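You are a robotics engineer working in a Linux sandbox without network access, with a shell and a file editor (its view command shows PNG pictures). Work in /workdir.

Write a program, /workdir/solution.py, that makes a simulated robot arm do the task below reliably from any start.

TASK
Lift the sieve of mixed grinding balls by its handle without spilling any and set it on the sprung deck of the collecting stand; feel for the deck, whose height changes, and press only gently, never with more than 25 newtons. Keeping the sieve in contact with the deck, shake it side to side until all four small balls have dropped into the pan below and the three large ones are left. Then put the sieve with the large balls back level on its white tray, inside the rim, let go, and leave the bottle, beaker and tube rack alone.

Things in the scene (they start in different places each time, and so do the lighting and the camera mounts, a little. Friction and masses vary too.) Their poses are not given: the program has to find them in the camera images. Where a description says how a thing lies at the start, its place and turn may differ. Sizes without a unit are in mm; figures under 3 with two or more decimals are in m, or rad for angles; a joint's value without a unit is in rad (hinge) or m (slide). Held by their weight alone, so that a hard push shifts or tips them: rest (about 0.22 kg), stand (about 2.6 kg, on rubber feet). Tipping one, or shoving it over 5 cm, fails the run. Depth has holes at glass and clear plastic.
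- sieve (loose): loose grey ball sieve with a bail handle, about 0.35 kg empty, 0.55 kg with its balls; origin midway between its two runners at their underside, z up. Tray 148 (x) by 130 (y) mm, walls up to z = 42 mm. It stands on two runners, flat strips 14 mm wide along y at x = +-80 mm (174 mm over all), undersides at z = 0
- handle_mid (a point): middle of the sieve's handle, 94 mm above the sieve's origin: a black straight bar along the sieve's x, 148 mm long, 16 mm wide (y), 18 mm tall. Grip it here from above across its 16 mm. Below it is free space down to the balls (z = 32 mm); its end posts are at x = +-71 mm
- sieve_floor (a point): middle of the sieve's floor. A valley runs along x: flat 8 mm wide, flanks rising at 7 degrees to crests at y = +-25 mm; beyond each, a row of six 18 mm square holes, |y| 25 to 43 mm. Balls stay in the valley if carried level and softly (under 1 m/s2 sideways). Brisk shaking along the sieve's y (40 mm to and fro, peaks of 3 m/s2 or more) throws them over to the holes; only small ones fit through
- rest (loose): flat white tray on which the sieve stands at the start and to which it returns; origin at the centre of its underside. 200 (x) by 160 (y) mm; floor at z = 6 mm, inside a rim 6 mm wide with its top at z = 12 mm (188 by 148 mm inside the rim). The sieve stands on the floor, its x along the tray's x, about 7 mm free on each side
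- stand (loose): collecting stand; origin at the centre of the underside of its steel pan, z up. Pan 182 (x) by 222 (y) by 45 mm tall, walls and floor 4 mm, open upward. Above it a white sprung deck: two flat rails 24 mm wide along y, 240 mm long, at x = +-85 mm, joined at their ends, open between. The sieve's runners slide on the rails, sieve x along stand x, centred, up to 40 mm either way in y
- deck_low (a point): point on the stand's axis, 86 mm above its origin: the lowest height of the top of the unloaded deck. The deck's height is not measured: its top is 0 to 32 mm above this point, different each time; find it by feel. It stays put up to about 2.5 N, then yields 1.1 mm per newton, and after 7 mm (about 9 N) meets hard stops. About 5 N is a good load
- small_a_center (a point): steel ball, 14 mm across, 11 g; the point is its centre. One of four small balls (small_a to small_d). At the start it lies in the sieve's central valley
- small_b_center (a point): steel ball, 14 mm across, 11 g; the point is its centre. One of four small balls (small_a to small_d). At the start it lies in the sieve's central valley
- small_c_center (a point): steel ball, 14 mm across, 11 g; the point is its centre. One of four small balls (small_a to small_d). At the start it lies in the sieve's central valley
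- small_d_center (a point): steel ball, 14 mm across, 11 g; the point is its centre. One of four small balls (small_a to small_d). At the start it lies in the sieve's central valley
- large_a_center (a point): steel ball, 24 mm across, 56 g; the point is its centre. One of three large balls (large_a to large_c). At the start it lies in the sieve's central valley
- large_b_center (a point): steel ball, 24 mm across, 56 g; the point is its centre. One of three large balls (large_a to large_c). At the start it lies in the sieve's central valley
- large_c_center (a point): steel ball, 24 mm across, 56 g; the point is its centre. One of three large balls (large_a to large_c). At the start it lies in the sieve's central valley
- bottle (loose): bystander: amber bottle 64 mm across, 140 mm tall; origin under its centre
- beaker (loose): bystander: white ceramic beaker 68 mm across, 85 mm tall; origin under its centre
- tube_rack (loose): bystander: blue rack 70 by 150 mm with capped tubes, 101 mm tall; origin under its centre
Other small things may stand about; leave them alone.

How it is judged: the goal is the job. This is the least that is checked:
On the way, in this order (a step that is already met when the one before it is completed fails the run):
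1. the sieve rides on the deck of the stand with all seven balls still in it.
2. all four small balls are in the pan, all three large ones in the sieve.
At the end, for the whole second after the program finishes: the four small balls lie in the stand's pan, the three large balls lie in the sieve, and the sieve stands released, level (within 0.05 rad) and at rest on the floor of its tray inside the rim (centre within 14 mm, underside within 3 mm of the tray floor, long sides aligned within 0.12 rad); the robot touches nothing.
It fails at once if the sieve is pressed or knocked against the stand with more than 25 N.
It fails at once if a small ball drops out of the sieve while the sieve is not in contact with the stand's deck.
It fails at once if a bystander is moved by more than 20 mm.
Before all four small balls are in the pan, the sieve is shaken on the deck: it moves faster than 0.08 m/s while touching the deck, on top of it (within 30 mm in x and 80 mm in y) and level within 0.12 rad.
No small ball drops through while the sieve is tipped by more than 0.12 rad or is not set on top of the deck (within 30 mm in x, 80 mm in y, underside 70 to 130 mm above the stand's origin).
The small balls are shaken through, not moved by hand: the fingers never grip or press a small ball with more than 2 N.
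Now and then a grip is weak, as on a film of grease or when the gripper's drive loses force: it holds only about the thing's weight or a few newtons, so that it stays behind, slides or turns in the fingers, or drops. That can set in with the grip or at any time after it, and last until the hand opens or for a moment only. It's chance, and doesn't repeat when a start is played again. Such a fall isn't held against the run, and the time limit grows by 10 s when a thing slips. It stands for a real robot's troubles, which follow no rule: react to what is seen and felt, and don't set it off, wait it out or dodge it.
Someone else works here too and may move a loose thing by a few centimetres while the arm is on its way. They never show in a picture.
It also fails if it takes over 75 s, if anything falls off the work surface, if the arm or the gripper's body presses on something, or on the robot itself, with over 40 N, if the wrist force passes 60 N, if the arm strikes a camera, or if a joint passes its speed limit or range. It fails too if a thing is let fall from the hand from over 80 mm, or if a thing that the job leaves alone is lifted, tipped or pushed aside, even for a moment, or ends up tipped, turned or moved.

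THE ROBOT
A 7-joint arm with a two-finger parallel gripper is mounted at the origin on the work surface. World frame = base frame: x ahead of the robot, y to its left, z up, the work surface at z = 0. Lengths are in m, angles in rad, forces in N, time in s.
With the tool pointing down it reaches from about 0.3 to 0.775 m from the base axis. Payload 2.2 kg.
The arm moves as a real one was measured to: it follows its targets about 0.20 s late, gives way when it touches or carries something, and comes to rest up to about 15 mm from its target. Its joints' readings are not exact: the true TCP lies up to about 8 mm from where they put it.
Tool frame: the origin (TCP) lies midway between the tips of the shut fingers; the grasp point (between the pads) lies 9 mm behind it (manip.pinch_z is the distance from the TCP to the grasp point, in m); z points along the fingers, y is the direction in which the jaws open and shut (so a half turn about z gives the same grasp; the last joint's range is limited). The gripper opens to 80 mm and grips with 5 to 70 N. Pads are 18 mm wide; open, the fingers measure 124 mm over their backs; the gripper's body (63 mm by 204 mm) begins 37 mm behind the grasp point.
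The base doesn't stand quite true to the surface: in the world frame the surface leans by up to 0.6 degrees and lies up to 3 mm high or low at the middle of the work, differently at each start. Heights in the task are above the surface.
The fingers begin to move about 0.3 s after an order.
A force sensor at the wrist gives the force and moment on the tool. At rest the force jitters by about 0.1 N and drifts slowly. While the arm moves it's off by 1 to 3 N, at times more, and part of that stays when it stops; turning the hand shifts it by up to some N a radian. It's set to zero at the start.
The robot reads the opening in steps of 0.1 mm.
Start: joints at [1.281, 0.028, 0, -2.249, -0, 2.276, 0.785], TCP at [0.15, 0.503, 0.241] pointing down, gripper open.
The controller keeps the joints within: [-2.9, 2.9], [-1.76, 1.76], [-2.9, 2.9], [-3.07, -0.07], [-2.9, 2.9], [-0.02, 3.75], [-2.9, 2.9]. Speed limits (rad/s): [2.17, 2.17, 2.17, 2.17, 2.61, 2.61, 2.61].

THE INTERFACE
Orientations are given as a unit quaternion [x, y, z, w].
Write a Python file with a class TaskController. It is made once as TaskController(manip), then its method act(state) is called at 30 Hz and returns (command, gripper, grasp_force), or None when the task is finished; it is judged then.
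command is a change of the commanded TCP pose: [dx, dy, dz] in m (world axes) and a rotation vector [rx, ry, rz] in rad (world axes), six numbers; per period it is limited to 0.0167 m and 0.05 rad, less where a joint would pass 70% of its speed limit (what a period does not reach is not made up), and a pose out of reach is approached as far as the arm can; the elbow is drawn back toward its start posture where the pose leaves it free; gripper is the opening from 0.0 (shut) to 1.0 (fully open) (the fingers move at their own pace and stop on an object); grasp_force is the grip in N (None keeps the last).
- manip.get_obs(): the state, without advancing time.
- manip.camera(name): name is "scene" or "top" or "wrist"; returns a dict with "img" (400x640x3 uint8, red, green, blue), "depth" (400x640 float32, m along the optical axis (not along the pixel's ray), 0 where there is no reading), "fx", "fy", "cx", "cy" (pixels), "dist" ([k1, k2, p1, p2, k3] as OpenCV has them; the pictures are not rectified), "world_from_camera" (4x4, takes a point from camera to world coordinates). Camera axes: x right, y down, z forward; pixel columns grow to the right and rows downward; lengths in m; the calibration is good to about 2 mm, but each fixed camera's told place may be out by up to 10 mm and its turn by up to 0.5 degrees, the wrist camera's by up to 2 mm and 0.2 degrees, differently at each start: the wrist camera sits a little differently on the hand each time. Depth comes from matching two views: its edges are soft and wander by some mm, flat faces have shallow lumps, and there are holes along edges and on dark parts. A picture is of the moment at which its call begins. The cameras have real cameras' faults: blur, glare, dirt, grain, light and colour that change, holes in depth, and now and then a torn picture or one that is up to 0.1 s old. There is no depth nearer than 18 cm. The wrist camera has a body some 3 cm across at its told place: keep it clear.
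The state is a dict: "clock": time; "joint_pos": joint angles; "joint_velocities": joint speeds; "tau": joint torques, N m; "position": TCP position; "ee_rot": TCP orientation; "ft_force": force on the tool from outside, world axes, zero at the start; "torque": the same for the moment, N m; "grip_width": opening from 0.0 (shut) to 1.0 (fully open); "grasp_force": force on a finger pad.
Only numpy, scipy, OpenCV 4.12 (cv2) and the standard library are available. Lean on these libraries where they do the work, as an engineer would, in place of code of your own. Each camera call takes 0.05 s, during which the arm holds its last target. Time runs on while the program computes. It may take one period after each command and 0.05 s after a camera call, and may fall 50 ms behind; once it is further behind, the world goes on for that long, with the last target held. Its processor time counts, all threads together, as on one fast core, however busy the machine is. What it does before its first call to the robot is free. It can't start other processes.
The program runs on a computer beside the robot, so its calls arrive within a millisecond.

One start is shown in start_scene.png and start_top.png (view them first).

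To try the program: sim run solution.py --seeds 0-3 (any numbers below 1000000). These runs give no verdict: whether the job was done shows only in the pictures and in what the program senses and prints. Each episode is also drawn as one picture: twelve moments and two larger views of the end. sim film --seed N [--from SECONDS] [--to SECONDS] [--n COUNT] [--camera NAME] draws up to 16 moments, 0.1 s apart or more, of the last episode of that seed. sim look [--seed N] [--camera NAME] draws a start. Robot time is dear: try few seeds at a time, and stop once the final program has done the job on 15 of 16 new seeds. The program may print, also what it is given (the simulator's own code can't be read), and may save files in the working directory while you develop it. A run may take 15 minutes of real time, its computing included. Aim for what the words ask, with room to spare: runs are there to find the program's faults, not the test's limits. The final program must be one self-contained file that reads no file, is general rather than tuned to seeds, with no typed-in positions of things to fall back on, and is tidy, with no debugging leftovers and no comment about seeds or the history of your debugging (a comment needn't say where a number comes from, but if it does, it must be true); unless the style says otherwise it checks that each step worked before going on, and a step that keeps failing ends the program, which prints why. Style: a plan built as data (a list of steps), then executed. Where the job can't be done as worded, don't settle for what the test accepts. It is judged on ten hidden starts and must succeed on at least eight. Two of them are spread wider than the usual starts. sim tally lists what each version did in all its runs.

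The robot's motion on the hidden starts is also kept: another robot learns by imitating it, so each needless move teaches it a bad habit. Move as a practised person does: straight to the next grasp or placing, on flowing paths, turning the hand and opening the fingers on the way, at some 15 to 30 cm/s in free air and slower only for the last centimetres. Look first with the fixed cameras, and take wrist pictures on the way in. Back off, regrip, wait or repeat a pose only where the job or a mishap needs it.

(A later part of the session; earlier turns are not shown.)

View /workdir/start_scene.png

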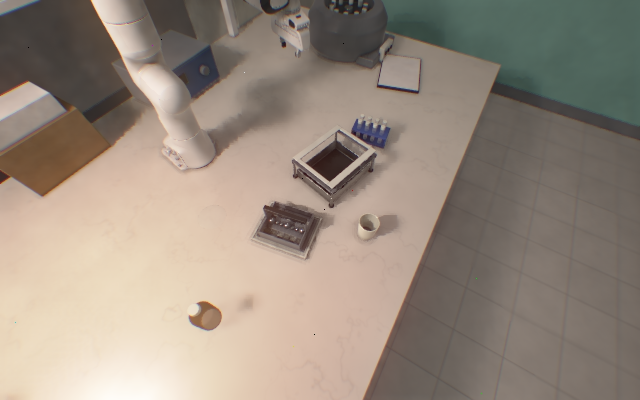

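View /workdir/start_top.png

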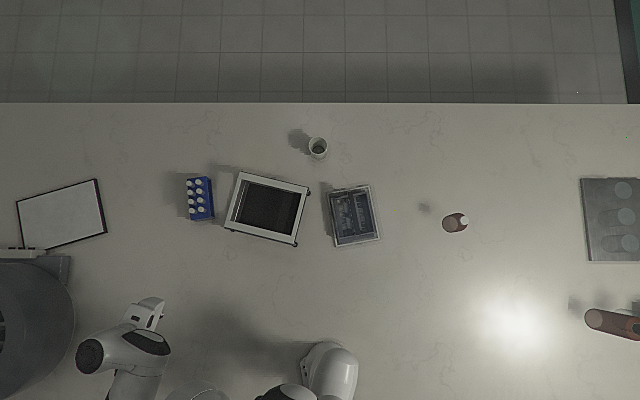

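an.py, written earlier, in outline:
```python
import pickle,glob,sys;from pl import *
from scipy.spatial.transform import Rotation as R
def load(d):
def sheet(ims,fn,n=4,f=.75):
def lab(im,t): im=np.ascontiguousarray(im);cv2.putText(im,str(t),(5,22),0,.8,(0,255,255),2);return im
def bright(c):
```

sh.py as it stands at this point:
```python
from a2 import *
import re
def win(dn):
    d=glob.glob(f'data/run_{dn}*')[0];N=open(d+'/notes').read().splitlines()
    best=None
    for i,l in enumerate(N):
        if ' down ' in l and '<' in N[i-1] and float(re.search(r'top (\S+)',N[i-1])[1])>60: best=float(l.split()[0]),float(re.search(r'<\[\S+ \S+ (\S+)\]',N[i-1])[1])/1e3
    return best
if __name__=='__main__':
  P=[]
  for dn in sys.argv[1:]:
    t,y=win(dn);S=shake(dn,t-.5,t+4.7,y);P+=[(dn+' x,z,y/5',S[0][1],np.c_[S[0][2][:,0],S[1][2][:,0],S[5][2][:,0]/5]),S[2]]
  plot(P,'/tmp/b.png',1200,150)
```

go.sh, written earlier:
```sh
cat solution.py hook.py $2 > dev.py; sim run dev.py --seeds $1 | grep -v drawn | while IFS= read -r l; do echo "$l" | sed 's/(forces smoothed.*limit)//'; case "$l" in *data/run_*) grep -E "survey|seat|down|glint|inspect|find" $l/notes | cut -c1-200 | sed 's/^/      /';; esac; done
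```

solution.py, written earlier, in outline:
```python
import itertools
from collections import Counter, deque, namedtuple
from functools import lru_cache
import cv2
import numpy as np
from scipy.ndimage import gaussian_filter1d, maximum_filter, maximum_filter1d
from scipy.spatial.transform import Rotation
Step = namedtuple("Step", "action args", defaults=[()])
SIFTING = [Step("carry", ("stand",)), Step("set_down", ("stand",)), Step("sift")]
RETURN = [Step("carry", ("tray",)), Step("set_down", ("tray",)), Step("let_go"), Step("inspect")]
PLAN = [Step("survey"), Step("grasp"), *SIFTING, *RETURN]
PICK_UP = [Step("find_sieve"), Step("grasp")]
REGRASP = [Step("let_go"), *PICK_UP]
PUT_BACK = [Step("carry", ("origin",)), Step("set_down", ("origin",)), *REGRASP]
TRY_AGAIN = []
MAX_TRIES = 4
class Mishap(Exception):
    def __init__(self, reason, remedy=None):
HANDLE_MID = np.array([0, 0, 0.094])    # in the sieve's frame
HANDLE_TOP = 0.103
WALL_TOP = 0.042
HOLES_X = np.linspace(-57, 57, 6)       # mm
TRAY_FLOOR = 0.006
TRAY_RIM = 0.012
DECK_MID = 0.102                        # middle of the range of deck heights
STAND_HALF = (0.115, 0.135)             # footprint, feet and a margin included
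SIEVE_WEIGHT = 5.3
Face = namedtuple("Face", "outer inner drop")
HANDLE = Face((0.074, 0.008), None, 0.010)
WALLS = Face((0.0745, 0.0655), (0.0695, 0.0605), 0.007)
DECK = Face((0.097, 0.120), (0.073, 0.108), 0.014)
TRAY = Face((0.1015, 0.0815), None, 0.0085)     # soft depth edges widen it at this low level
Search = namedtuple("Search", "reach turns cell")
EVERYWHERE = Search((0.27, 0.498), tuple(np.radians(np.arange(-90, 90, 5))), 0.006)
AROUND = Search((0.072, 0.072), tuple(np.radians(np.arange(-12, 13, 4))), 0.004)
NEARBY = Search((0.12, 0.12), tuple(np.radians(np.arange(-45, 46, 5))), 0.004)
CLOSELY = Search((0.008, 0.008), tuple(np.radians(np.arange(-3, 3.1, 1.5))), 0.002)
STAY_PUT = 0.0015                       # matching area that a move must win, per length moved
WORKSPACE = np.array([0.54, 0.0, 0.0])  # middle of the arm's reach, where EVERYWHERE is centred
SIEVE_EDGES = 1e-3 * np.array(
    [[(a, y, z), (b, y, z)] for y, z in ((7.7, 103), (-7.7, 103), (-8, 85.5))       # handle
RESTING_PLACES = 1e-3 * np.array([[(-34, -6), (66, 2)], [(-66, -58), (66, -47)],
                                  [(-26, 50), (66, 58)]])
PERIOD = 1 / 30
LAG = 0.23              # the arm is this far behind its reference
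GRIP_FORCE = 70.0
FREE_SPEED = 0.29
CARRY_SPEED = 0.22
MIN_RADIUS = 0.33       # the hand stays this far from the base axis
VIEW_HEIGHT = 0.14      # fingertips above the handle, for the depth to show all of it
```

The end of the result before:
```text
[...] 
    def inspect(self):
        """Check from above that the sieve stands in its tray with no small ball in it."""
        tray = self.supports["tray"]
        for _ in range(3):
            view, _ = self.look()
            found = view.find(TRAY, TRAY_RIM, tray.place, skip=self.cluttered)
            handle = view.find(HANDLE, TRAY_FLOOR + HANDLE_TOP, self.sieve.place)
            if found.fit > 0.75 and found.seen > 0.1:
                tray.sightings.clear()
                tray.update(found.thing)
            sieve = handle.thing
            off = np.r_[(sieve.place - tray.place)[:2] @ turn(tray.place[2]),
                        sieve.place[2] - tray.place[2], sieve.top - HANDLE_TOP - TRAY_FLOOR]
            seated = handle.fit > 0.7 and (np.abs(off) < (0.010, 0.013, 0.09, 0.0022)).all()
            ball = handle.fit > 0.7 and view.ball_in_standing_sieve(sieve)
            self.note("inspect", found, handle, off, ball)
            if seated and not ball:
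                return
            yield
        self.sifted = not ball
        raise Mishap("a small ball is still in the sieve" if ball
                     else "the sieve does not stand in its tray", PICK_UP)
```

```bash
cd /workdir; export OPENBLAS_NUM_THREADS=1; cat > t8.py <<'E'
from an import *;from solution import *;from sh import win
import re
for d in sorted(glob.glob('data/run_*')):
    dn=d[9:15]
    if int(dn)<int(sys.argv[1]): continue
    log=pickle.load(open(d+'/log.pkl','rb'));N=open(d+'/notes').read().splitlines();t0,yaw=win(dn)
    hang=float([l for l in N if l.startswith(f'{t0:.2f} down')][0].split('] ')[2].split()[0])
    L=[l for l in log if t0<l['clock']<t0+4.4];F=np.array([l['ft_force'][2] for l in L])-hang;p=np.array([l['position'] for l in L]);P=(p-p[0])[:,:2]@turn(yaw)*1e3;z=(p[:,2]-p[0,2])*1e3
    m=np.convolve(F,[1/3]*3,'valid')
    print(dn,f'delta {yaw-np.arctan2(p[0,1],p[0,0]):.2f} r {np.hypot(*p[0,:2]):.2f} load raw {F.min():.1f}..{F.max():.1f} smooth {m.min():.1f}..{m.max():.1f} tmin {m.argmin()/30:.1f} z {z.min():.1f}..{z.max():.1f} x {P[:,0].min():.1f}..{P[:,0].max():.1f} y {P[:,1].min():.0f}..{P[:,1].max():.0f}')
E
python3 t8.py 188000
```

```text
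188967 delta 0.13 r 0.52 load raw 3.2..8.1 smooth 3.6..7.7 tmin 1.3 z -2.1..2.1 x -1.1..4.2 y -31..36
189036 delta -0.72 r 0.61 load raw 1.4..8.8 smooth 1.8..8.2 tmin 1.1 z -4.4..2.5 x -6.0..5.3 y -31..29
189359 delta -0.60 r 0.49 load raw 3.2..8.7 smooth 3.6..8.2 tmin 1.1 z -2.4..1.8 x -4.7..4.4 y -33..28
192329 delta 0.44 r 0.48 load raw 3.3..8.2 smooth 3.4..7.6 tmin 1.4 z -2.4..1.0 x -1.5..3.4 y -30..33
192397 delta 0.14 r 0.44 load raw 3.0..8.2 smooth 3.8..8.1 tmin 3.3 z -2.7..1.5 x -1.7..3.6 y -32..34
192462 delta -0.05 r 0.51 load raw 4.1..9.2 smooth 4.2..8.2 tmin 2.8 z -2.1..1.5 x -4.4..3.6 y -33..32
192493 delta 0.42 r 0.65 load raw 1.4..8.6 smooth 1.7..8.2 tmin 3.2 z -3.1..3.2 x -3.9..3.8 y -31..35
193040 delta 0.36 r 0.52 load raw 4.1..8.1 smooth 4.5..7.7 tmin 2.4 z -2.1..1.2 x -2.8..3.0 y -31..34
193128 delta -0.34 r 0.62 load raw 3.0..8.4 smooth 3.4..7.9 tmin 1.0 z -3.5..1.8 x -4.8..5.1 y -33..33
194786 delta -0.38 r 0.58 load raw 2.7..9.7 smooth 3.9..8.7 tmin 1.9 z -3.3..1.4 x -4.6..5.7 y -33..31
195455 delta -0.36 r 0.51 load raw 3.9..8.2 smooth 4.2..7.7 tmin 2.9 z -0.5..157.6 x -4.1..6.3 y -35..1
195998 delta 0.30 r 0.65 load raw 2.6..8.9 smooth 3.2..8.2 tmin 3.3 z -2.9..2.5 x -3.7..2.7 y -33..34
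196527 delta -0.03 r 0.60 load raw 3.3..8.3 smooth 3.8..7.6 tmin 3.5 z -1.9..155.0 x -3.0..2.4 y -56..34
198023 delta 0.43 r 0.54 load raw 3.3..8.4 smooth 4.3..7.9 tmin 1.5 z -2.5..1.2 x -3.2..2.9 y -31..33
198655 delta 0.29 r 0.65 load raw 2.5..9.8 smooth 2.6..9.2 tmin 3.2 z -3.0..2.5 x -3.9..2.4 y -34..34
199173 delta -0.22 r 0.53 load raw 3.1..8.1 smooth 3.7..7.0 tmin 2.1 z -2.1..0.7 x -5.0..3.0 y -33..32
200015 delta -0.20 r 0.53 load raw 3.3..9.2 smooth 3.9..8.3 tmin 1.0 z -2.6..0.1 x -3.4..4.4 y -34..31
```

```bash
cd /workdir && cat -n solution.py | sed -n 1,480p
```

```bash
cd /workdir && cat -n solution.py | sed -n 481,1000p
```

```bash
cd /workdir && cat ed.py go.sh hook.py inj.py ends.py; ls
```

```text
     1	"""Sift the small grinding balls into the stand's pan and put the sieve back on its tray.
     2	
     3	The fixed cameras find the sieve and the stand. From then on the wrist camera measures the
     4	target and the sieve's seat in the fingers in the same picture, so that the arm's own errors
     5	cancel, and the wrist force finds the deck and the tray floor. The job is the list PLAN; a step
     6	whose check fails raises a Mishap that names the steps which put it right.
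     7	
     8	Lengths are in m, angles in rad, forces in N. A "place" is (x, y, yaw) on the work surface.
     9	"""
    10	import itertools
    11	from collections import Counter, deque, namedtuple
    12	from functools import lru_cache
    13	
    14	import cv2
    15	import numpy as np
    16	from scipy.ndimage import gaussian_filter1d, maximum_filter, maximum_filter1d
    17	from scipy.spatial.transform import Rotation
    18	
    19	cv2.setNumThreads(1)
    20	
    21	# ---------------------------------------------------------------------------------------------
    22	# The plan
    23	
    24	Step = namedtuple("Step", "action args", defaults=[()])
    25	
    26	SIFTING = [Step("carry", ("stand",)), Step("set_down", ("stand",)), Step("sift")]
    27	RETURN = [Step("carry", ("tray",)), Step("set_down", ("tray",)), Step("let_go"), Step("inspect")]
    28	PLAN = [Step("survey"), Step("grasp"), *SIFTING, *RETURN]
    29	
    30	# Remedies. After one, the plan resumes with SIFTING, or with RETURN once the sifting is done.
    31	PICK_UP = [Step("find_sieve"), Step("grasp")]
    32	REGRASP = [Step("let_go"), *PICK_UP]
    33	PUT_BACK = [Step("carry", ("origin",)), Step("set_down", ("origin",)), *REGRASP]
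    34	TRY_AGAIN = []
    35	MAX_TRIES = 4
    36	
    37	
    38	class Mishap(Exception):
    39	    """A failed check, with the steps that put it right, or None if nothing does."""
    40	
    41	    def __init__(self, reason, remedy=None):
    42	        super().__init__(reason)
    43	        self.remedy = remedy
    44	
    45	
    46	# ---------------------------------------------------------------------------------------------
    47	# Sizes and settings
    48	
    49	HANDLE_MID = np.array([0, 0, 0.094])    # in the sieve's frame
    50	HANDLE_TOP = 0.103
    51	WALL_TOP = 0.042
    52	HOLES_X = np.linspace(-57, 57, 6)       # mm
    53	TRAY_FLOOR = 0.006
    54	TRAY_RIM = 0.012
    55	DECK_MID = 0.102                        # middle of the range of deck heights
    56	STAND_HALF = (0.115, 0.135)             # footprint, feet and a margin included
    57	SIEVE_WEIGHT = 5.3
    58	
    59	# A level face as the depth shows it: half sizes of its outline and of its opening, and how far
    60	# below its top a reading still belongs to it.
    61	Face = namedtuple("Face", "outer inner drop")
    62	HANDLE = Face((0.074, 0.008), None, 0.010)
    63	WALLS = Face((0.0745, 0.0655), (0.0695, 0.0605), 0.007)
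    64	DECK = Face((0.097, 0.120), (0.073, 0.108), 0.014)
    65	TRAY = Face((0.1015, 0.0815), None, 0.0085)     # soft depth edges widen it at this low level
    66	
    67	# A search for a face: how far from the guess, at which turns, on what grid.
    68	Search = namedtuple("Search", "reach turns cell")
    69	EVERYWHERE = Search((0.27, 0.498), tuple(np.radians(np.arange(-90, 90, 5))), 0.006)
    70	AROUND = Search((0.072, 0.072), tuple(np.radians(np.arange(-12, 13, 4))), 0.004)
    71	NEARBY = Search((0.12, 0.12), tuple(np.radians(np.arange(-45, 46, 5))), 0.004)
    72	CLOSELY = Search((0.008, 0.008), tuple(np.radians(np.arange(-3, 3.1, 1.5))), 0.002)
    73	STAY_PUT = 0.0015                       # matching area that a move must win, per length moved
    74	WORKSPACE = np.array([0.54, 0.0, 0.0])  # middle of the arm's reach, where EVERYWHERE is centred
    75	
    76	# Edges of the sieve that the wrist camera sees while the handle is held (sieve's frame).
    77	SIEVE_EDGES = 1e-3 * np.array(
    78	    [[(a, y, z), (b, y, z)] for y, z in ((7.7, 103), (-7.7, 103), (-8, 85.5))       # handle
    79	     for a, b in ((20, 45), (45, 66))]
    80	    + [[(74, -6, 102.5), (74, 6, 102.5)]]
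    81	    + [[(87, a, 3), (87, b, 3)] for a, b in ((-60, 0), (0, 60))]                    # runner
    82	    + [[(77, y, 3), (86, y, 3)] for y in (-65, 65)]
    83	    + [[(a, y, 42), (b, y, 42)] for y in (-65, -61.7, 61.3, 65)                     # walls
    84	       for a, b in ((-30, 25), (25, 68))]
    85	    + [[(x, a, 42), (x, b, 42)] for x in (70, 74) for a, b in ((-58, -14), (38, 60))]
    86	    + [[(a, y, 10), (b, y, 10)] for y in (-25, -43) for a, b in ((-50, 10), (10, 62))]  # holes
    87	    + [[(x + side, -41, 10), (x + side, -27, 10)] for x in HOLES_X[1:4] for side in (-9, 9)])
    88	
    89	# Where a small ball can rest in view of that camera: the valley and the strips outside the holes.
    90	RESTING_PLACES = 1e-3 * np.array([[(-34, -6), (66, 2)], [(-66, -58), (66, -47)],
    91	                                  [(-26, 50), (66, 58)]])
    92	
    93	PERIOD = 1 / 30
    94	LAG = 0.23              # the arm is this far behind its reference
    95	GRIP_FORCE = 70.0
    96	FREE_SPEED = 0.29
    97	CARRY_SPEED = 0.22
    98	MIN_RADIUS = 0.33       # the hand stays this far from the base axis
    99	VIEW_HEIGHT = 0.14      # fingertips above the handle, for the depth to show all of it
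   100	CLEARANCE = 0.032       # runners above what they pass over
   101	HOVER = 0.011           # runners above their support, where feeling begins
   102	LOAD = 5.5
   103	SHAKE_HZ = 1.4
   104	SHAKE_AMPLITUDE = 0.030
   105	SHAKE_SKEW = 0.10       # slant of the strokes, which rolls a ball out from behind a large one
   106	SHAKE_CYCLES = 5.7
   107	MAX_BOUTS = 3
   108	GLINT = 0.2             # log brightness by which a ball's highlight beats all around it
   109	
   110	# The arm: modified Denavit-Hartenberg (a, d, alpha), and the last joint's distance to the TCP.
   111	LINKS = [(0, 0.333, 0), (0, 0, -np.pi / 2), (0, 0.316, np.pi / 2), (0.0825, 0, np.pi / 2),
   112	         (-0.0825, 0.384, -np.pi / 2), (0, 0, np.pi / 2), (0.088, 0, np.pi / 2)]
   113	TOOL_LENGTH = 0.2192
   114	# Each joint answers a sine at SHAKE_HZ with gain * (amplitude - friction), lag seconds late.
   115	JOINT_GAIN = np.array([0.87, 0.51, 0.87, 0.63, 0.6, 0.68, 0.68])
   116	JOINT_FRICTION = np.array([0.003, 0.0225, 0.002, 0.027, 0.018, 0.026, 0.014])
   117	JOINT_LAG = np.array([0.28, 0.288, 0.243, 0.271, 0.26, 0.255, 0.258])
   118	JOINT_FEEDBACK = np.array([0.4, 0.7, 0.4, 0.85, 0.8, 0.8, 0.6])
   119	
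   120	
   121	# ---------------------------------------------------------------------------------------------
   122	# Geometry
   123	
   124	def turn(angle):
   125	    c, s = np.cos(angle), np.sin(angle)
   126	    return np.array([[c, -s], [s, c]])
   127	
   128	
   129	def nearest_turn(yaw, wanted):
   130	    """Of yaw and its half turns, the one nearest to wanted."""
   131	    return wanted + (yaw - wanted + np.pi / 2) % np.pi - np.pi / 2
   132	
   133	
   134	def within(xy, place, half):
   135	    return (np.abs((xy - place[:2]) @ turn(place[2])) <= half).all(axis=-1)
   136	
   137	
   138	def grid(half, cell):
   139	    nx, ny = np.round(np.asarray(half) / cell).astype(int)
   140	    return cell * np.dstack(np.meshgrid(np.arange(-nx, nx + 1), np.arange(-ny, ny + 1),
   141	                                        indexing="ij"))
   142	
   143	
   144	def lattice(steps, counts):
   145	    return np.array(list(itertools.product(*(s * np.arange(-n, n + 1)
   146	                                             for s, n in zip(steps, counts)))))
   147	
   148	
   149	def corners(low, high):
   150	    return np.array(list(itertools.product(*zip(low, high))))
   151	
   152	
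   153	def tilted(angles):
   154	    return Rotation.from_euler("xyz", angles)
   155	
   156	
   157	FLIP = tilted([np.pi, 0, 0])            # from the sieve's axes to the tool's
   158	
   159	
   160	class Thing:
   161	    """Where a thing stands: the median of its latest sightings, or a first rough guess.
   162	
   163	    ground is the world height of the surface there, slope its gradient, and top the height of
   164	    the thing's top face above it.
   165	    """
   166	
   167	    def __init__(self, place, ground, slope, top):
   168	        self.place, self.ground, self.slope, self.top = place, ground, slope, top
   169	        self.sightings = deque(maxlen=3)
   170	
   171	    def update(self, other, descent=0.0):
   172	        """Add a sighting. A slope in it is mostly the camera's own unknown tilt, which
   173	        displaces what it sees in proportion to the descent that the hand has yet to make."""
   174	        place = other.place - np.r_[other.slope * descent, 0]
   175	        self.sightings.append(np.r_[place, other.ground, other.slope, other.top])
   176	        middle = np.median(self.sightings, axis=0)
   177	        self.place, self.ground, self.slope, self.top = middle[:3], middle[3], middle[4:6], middle[6]
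   178	
   179	    def point(self, height):
   180	        return np.r_[self.place[:2], self.ground + height]
   181	
   182	    @property
   183	    def angles(self):
   184	        """Roll, pitch and yaw of a body that stands flat there."""
   185	        along, across = self.slope @ turn(self.place[2])
   186	        return np.array([across, -along, self.place[2]])
   187	
   188	
   189	def sieve_points(hand, seat, points):
   190	    """World positions of points of the sieve.
   191	
   192	    hand is the grasp point and the roll, pitch and yaw of the hand, zero when it points down;
   193	    seat is the shift and turn of the handle's middle away from that pose.
   194	    """
   195	    local = (points - HANDLE_MID) @ tilted(seat[3:]).as_matrix().T + seat[:3]
   196	    return local @ tilted(hand[3:]).as_matrix().T + hand[:3]
   197	
   198	
   199	# ---------------------------------------------------------------------------------------------
   200	# Seeing
   201	
   202	@lru_cache(maxsize=None)
   203	def stencils(face, search):
   204	    """For each turn of a search, masks of the face and of a margin beside it."""
   205	    cell = search.cell
   206	    margin = max(0.010, 4 * cell)
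   207	    half = np.max([np.abs(turn(a)) @ np.add(face.outer, margin) for a in search.turns], axis=0)
   208	
   209	    def box(xy, size, grow):
   210	        if size is None:
   211	            return 0
   212	        return np.clip(0.5 + (np.add(size, grow) - np.abs(xy)) / (1.5 * cell), 0, 1).prod(axis=-1)
   213	
   214	    masks = []
   215	    for xy in (grid(half, cell) @ turn(angle) for angle in search.turns):
   216	        solid = box(xy, face.outer, 0) - box(xy, face.inner, 0)
   217	        near = box(xy, face.outer, margin) - box(xy, face.inner, -margin)
   218	        masks.append((solid, near - solid))
   219	    return np.array(masks, "f4")
   220	
   221	
   222	Match = namedtuple("Match", "thing fit seen score")
   223	
   224	SEAT_SEARCH = [  # candidate changes of the seat, and the width in pixels an edge is allowed
   225	    (lattice((0.0015, 0, 0.003, 0, 0.012, 0), (10, 0, 3, 0, 11, 0)), 3),
   226	    (lattice((0, 0.0006, 0.0012, 0.009, 0, 0.008), (0, 4, 8, 7, 0, 1)), 2),
   227	    (lattice((0.0007, 0.0005, 0.001, 0, 0.006, 0), (3, 1, 2, 0, 5, 0)), 1.5),
   228	    (lattice((0.0004, 0.0003, 0.0005, 0.004, 0.003, 0.003), (1, 1, 1, 1, 1, 1)), 1),
   229	]
   230	
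   231	
   232	class View:
   233	    """One picture, with the height of every pixel above the work surface."""
   234	
   235	    rays = {}
   236	
   237	    def __init__(self, name, shot, avoid=()):
   238	        self.img, self.dist, depth = shot["img"], shot["dist"], shot["depth"]
   239	        self.focal = np.array([shot["fx"], shot["fy"]])
   240	        self.centre = np.array([shot["cx"], shot["cy"]])
   241	        self.axes, self.eye = shot["world_from_camera"][:3, :3], shot["world_from_camera"][:3, 3]
   242	        if name not in self.rays:
   243	            xy = (np.dstack(np.indices(depth.shape)[::-1]) - self.centre) / self.focal
   244	            self.rays[name] = np.dstack([xy / self.bulge(xy), np.ones(depth.shape)]).astype("f4")
   245	        rays = self.rays[name]
   246	        self.depth, self.name = depth, name
   247	        self.plane = self.fit_surface(avoid)
   248	        up = np.r_[-self.plane[:2], 1]
   249	        self.height = (rays @ (up @ self.axes).astype("f4")) * depth
   250	        self.height += up @ self.eye - self.plane[2]
   251	        self.height[depth <= 0] = np.nan
   252	
   253	    def bulge(self, xy):
   254	        r2 = np.minimum((xy * xy).sum(axis=-1, keepdims=True), 2)
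   255	        return 1 + r2 * (self.dist[0] + r2 * (self.dist[1] + r2 * self.dist[4]))
   256	
   257	    def project(self, points):
   258	        p = (points - self.eye) @ self.axes
   259	        xy = p[..., :2] / p[..., 2:]
   260	        return (xy * self.bulge(xy) * self.focal + self.centre).astype("f4")
   261	
   262	    def cloud(self, stride):
   263	        rays, depth = self.rays[self.name][::stride, ::stride], self.depth[::stride, ::stride]
   264	        return (rays * depth[..., None])[depth > 0] @ self.axes.T + self.eye
   265	
   266	    def fit_surface(self, avoid):
   267	        """The plane of the work surface, leaving out the places in avoid."""
   268	        p = self.cloud(6)
   269	        keep = (np.abs(p[:, 2]) < 0.035) & within(p[:, :2], WORKSPACE, (0.45, 0.65))
   270	        for place in avoid:
   271	            keep &= ~within(p[:, :2], place, STAND_HALF)
   272	        if keep.sum() < 100:
   273	            return np.zeros(3)
   274	        basis, z = np.c_[p[keep, :2], np.ones(keep.sum())], p[keep, 2]
   275	        plane = np.array([0, 0, np.median(z)])
   276	        for tolerance in (0.012, 0.006, 0.003, 0.003):
   277	            on = np.abs(basis @ plane - z) < tolerance
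   278	            plane = np.linalg.lstsq(basis[on], z[on], rcond=None)[0]
   279	        return plane
   280	
   281	    def hide_sieve(self, hand, seat):
   282	        """Discard the depth on and just beside the held sieve, but not through its holes."""
   283	        def outline(low, high):
   284	            points = sieve_points(hand, seat, 1e-3 * corners(low, high))
   285	            return cv2.convexHull(self.project(points).astype(np.int32))
   286	
   287	        mask = np.zeros(self.height.shape, np.uint8)
   288	        cv2.fillConvexPoly(mask, outline((-74, -65, 0), (74, 65, 42)), 1)
   289	        cv2.fillConvexPoly(mask, outline((-87, -65, 0), (87, 65, 4)), 1)
   290	        for x in HOLES_X:
   291	            cv2.fillConvexPoly(mask, outline((x - 7, -41, 8), (x + 7, -27, 8)), 0)
   292	        self.height[cv2.dilate(mask, np.ones((5, 5), np.uint8)) > 0] = np.nan
   293	
   294	    def heights(self, xy, level):
   295	        """The heights seen in the direction of the points xy at that level."""
   296	        z = xy @ self.plane[:2] + self.plane[2] + level
   297	        return cv2.remap(self.height, self.project(np.dstack([xy, z])), None, cv2.INTER_NEAREST,
   298	                         borderValue=np.nan)
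   299	
   300	    def match(self, face, level, guess, search, slack=0.0, skip=None):
   301	        """Find a face in a level slice of the depth; what is hidden counts neither way."""
   302	        reach, turns, cell = search
   303	        masks = stencils(face, search)
   304	        size = np.array(masks.shape[2:])
   305	        xy = grid(reach + size // 2 * cell, cell) @ turn(guess[2]).T + guess[:2]
   306	        above, drop = self.heights(xy, level) - level, face.drop + slack
   307	        seen = above < max(drop, 0.01)
   308	        if skip is not None:
   309	            seen &= ~skip(xy)
   310	        evidence = np.where(seen, np.clip((above + drop) / 0.002, -1, 1), 0).astype("f4")
   311	        shifts, raised = grid(reach, cell), np.maximum(evidence, 0)
   312	        score = np.array([cv2.matchTemplate(evidence, solid, cv2.TM_CCORR)
   313	                          - cv2.matchTemplate(raised, margin, cv2.TM_CCORR)
   314	                          for solid, margin in masks])
   315	        if search is not EVERYWHERE:    # in a direction that the view leaves open, stay put
   316	            away = np.linalg.norm(shifts, axis=-1) + 0.05 * np.abs(turns)[:, None, None]
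   317	            score -= STAY_PUT * away / cell ** 2
   318	        best = np.array(np.unravel_index(score.argmax(), score.shape))
   319	        fine = best.astype(float)
   320	        for axis, step in enumerate(np.eye(3, dtype=int)):
   321	            if 0 < best[axis] < score.shape[axis] - 1:
   322	                low, mid, high = (score[tuple(best + k * step)] for k in (-1, 0, 1))
   323	                fine[axis] += 0.5 * (high - low) / max(2 * mid - low - high, 1e-6)
   324	        place = np.r_[guess[:2] + turn(guess[2]) @ (shifts[0, 0] + fine[1:] * cell),
   325	                      guess[2] + np.interp(fine[0], range(len(turns)), turns)]
   326	
   327	        window = np.s_[best[1]:best[1] + size[0], best[2]:best[2] + size[1]]
   328	        evidence, seen = evidence[window], seen[window]
   329	        on, off = masks[best[0]] > 0.55
   330	        fit = (evidence[on].sum() / max(seen[on].sum(), 1)
   331	               - evidence[off].sum() / max(seen[off].sum(), 1)) / 2
   332	        tops = above[window][on & (evidence > 0)]
   333	        top = level + (np.percentile(tops, 65) if len(tops) else 0)
   334	        thing = Thing(place, self.plane @ [*place[:2], 1], self.plane[:2], top)
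   335	        return Match(thing, fit, seen[on].mean(), score.max() * cell ** 2)
   336	
   337	    def find(self, face, level, guess, slack=0.0, skip=None):
   338	        """The face at the guess, or around it if it matches clearly better there."""
   339	        here = self.match(face, level, guess, CLOSELY, slack, skip)
   340	        rough = self.match(face, level, guess, AROUND, slack, skip).thing.place
   341	        if (np.abs(rough - here.thing.place) < (0.005, 0.005, 0.05)).all():
   342	            return here
   343	        there = self.match(face, level, rough, CLOSELY, slack, skip)
   344	        doubt = STAY_PUT * np.linalg.norm(rough[:2] - guess[:2])
   345	        return there if there.score - doubt > here.score else here
   346	
   347	    def log_grey(self):
   348	        return np.log(cv2.cvtColor(self.img, cv2.COLOR_RGB2GRAY).astype("f4") + 8)
   349	
   350	    def fit_seat(self, hand, seat):
   351	        """How the sieve sits in the hand, from its edges: it is too near for the depth."""
   352	        grey, span = self.log_grey(), 80
   353	        across = np.arange(-span, span + 1, dtype="f4")[:, None]
   354	        along = np.linspace(SIEVE_EDGES[:, 0], SIEVE_EDGES[:, 1], 24, axis=1)
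   355	        for changes, width in SEAT_SEARCH:
   356	            pixels = self.project(sieve_points(hand, seat, along))
   357	            normal = (pixels[:, -1] - pixels[:, 0])[:, ::-1] * np.float32([1, -1])
   358	            normal /= np.linalg.norm(normal, axis=1, keepdims=True)
   359	            middles = [self.project(sieve_points(hand, seat + nudge, along[:, 12]))
   360	                       for nudge in 1e-3 * np.eye(6)]
   361	            jacobian = ((middles - pixels[:, 12]) * normal).sum(axis=-1) / 1e-3
   362	            strips = (pixels[:, :, None] + normal[:, None, None] * across)
   363	            profile = cv2.remap(grey, strips.reshape(-1, len(across), 2), None, cv2.INTER_LINEAR,
   364	                                borderMode=cv2.BORDER_REPLICATE)
   365	            profile = profile.reshape(*along.shape[:2], -1).mean(axis=1)
   366	            edge = np.abs(gaussian_filter1d(profile, 1.0, order=1))
   367	            edge = maximum_filter1d(edge / (edge + 0.04), 3 if width >= 2 else 1)
   368	            edge = gaussian_filter1d(edge, 0.6 * width)
   369	            offsets = np.clip(np.rint(changes @ jacobian).astype(int) + span, 0, 2 * span)
   370	            score = edge[np.arange(len(edge)), offsets].mean(axis=1)
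   371	            score -= 0.2 * np.linalg.norm(changes * [10, 10, 10, 1, 1, 1], axis=1)
   372	            seat = seat + changes[score.argmax()]
   373	        return seat, score.max()
   374	
   375	    def glint_in_held_sieve(self, hand, seat):
   376	        """The strongest small bright spot where a small ball could have come to rest."""
   377	        xy = grid((0.075, 0.067), 0.001)
   378	        pixels = self.project(sieve_points(hand, seat, np.dstack([xy, 0.021 + 0 * xy[..., 0]])))
   379	        floor = cv2.remap(cv2.GaussianBlur(self.log_grey(), (0, 0), 1.8), pixels, None,
   380	                          cv2.INTER_LINEAR, borderMode=cv2.BORDER_REPLICATE)
   381	        ring = np.abs(np.linalg.norm(grid((6, 6), 1), axis=-1) - 5.5) < 0.6
   382	        glint = floor - cv2.dilate(floor, ring.astype(np.uint8))
   383	        return max(glint[((xy >= low) & (xy <= high)).all(axis=-1)].max()
   384	                   for low, high in RESTING_PLACES)
   385	
   386	    def ball_in_standing_sieve(self, sieve):
   387	        """Whether the depth shows a bump of a small ball's height in the valley or the strips."""
   388	        base, xy = sieve.top - HANDLE_TOP, grid((0.063, 0.066), 0.001)
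   389	        height = self.heights(xy @ turn(sieve.place[2]).T + sieve.place[:2], base + 0.022) - base
   390	        taller = cv2.dilate((height > 0.0275).astype(np.uint8), np.ones((9, 9), np.uint8))
   391	        off_middle = np.abs(xy[..., 1])
   392	        bump = (height > 0.019) & (taller == 0) & ((off_middle < 0.007)
   393	                                                   | (np.abs(off_middle - 0.052) < 0.0035))
   394	        return cv2.morphologyEx(bump.astype(np.uint8), cv2.MORPH_OPEN, np.ones((2, 2))).sum() > 14
   395	
   396	
   397	class Bystanders:
   398	    """A height map of the tall things around the sieve and the stand."""
   399	
   400	    CELL = 0.01
   401	
   402	    def __init__(self, view, sieve, stand):
   403	        self.xy = grid((0.4, 0.7), self.CELL) + WORKSPACE[:2]
   404	        points = view.cloud(1)
   405	        points = points[(points[:, 2] > 0.03) & (points[:, 2] < 0.22)]
   406	        xy, height = points[:, :2], points[:, 2] - points[:, :2] @ view.plane[:2] - view.plane[2]
   407	        keep = (height > 0.05) & ~within(xy, sieve, (0.095, 0.08)) & ~within(xy, stand, STAND_HALF)
   408	        self.height, count = np.zeros((2, *self.xy.shape[:2]))
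   409	        np.maximum.at(self.height, self.index(xy[keep]), height[keep])
   410	        np.add.at(count, self.index(xy[keep]), 1)
   411	        self.height[count < 4] = 0
   412	        self.spread = maximum_filter(self.height, 7)
   413	
   414	    def index(self, xy):
   415	        cells = np.rint((xy - self.xy[0, 0]) / self.CELL).astype(int)
   416	        return tuple(np.clip(cells[..., i], 0, self.xy.shape[i] - 1) for i in (0, 1))
   417	
   418	    def near(self, xy):
   419	        return self.spread[self.index(xy)] > 0
   420	
   421	    def tallest_between(self, start, goal):
   422	        return max(self.spread[within(self.xy, pose[[0, 1, 5]], (0.09, 0.07))].max(initial=0)
   423	                   for pose in np.linspace(start, goal, 12))
   424	
   425	
   426	# ---------------------------------------------------------------------------------------------
   427	# Moving
   428	
   429	UP = np.array([0, 0, 1.0, 0, 0, 0])
   430	
   431	# The speed eases up to rate from time on, and back to zero from off; at cut it stops short.
   432	Stroke = namedtuple("Stroke", "on off ramp rate cut")
   433	
   434	
   435	class Path:
   436	    """A reference pose made of overlapping smooth strokes, so that moves flow into each other."""
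   437	
   438	    def __init__(self, pose):
   439	        self.base, self.strokes = pose, []
   440	
   441	    def at(self, t):
   442	        def eased(u):
   443	            return 0 if u <= 0 else u ** 3 - u ** 4 / 2 if u < 1 else u - 0.5
   444	
   445	        def travelled(on, off, ramp, rate, cut):
   446	            until = min(t, cut)
   447	            return rate * (ramp * (eased((until - on) / ramp) - eased((until - off) / ramp)))
   448	
   449	        return self.base + sum(travelled(*stroke) for stroke in self.strokes)
   450	
   451	    @property
   452	    def end(self):
   453	        return max((min(s.off + s.ramp, s.cut) for s in self.strokes), default=0.0)
   454	
   455	    @property
   456	    def goal(self):
   457	        return self.at(self.end)
   458	
   459	    def add(self, start, duration, shift, ramp=0.8):
   460	        ramp = min(ramp, duration / 2)
   461	        cruise = duration - ramp
   462	        self.strokes.append(Stroke(start, start + cruise, ramp, shift / cruise, np.inf))
   463	
   464	    def forget(self, t):
   465	        """Fold the strokes that were over by t into the base."""
   466	        before = self.at(t)
   467	        self.strokes = [s for s in self.strokes if min(s.off + s.ramp, s.cut) > t]
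   468	        self.base = self.base + before - self.at(t)
   469	
   470	    def brake(self, t):
   471	        """Stop at once in height, and softly sideways so that the balls stay put."""
   472	        begun = [s for s in self.strokes if s.on < t]
   473	        self.strokes = ([s._replace(rate=s.rate * UP, cut=min(s.cut, t)) for s in begun]
   474	                        + [s._replace(rate=s.rate * (1 - UP), off=min(s.off, t)) for s in begun])
   475	
   476	
   477	def jacobian(joints):
   478	    """From joint speeds to the TCP's linear and angular velocity."""
   479	    frame, frames = np.eye(4), []
   480	    for (a, d, alpha), angle in zip(LINKS, joints):
```

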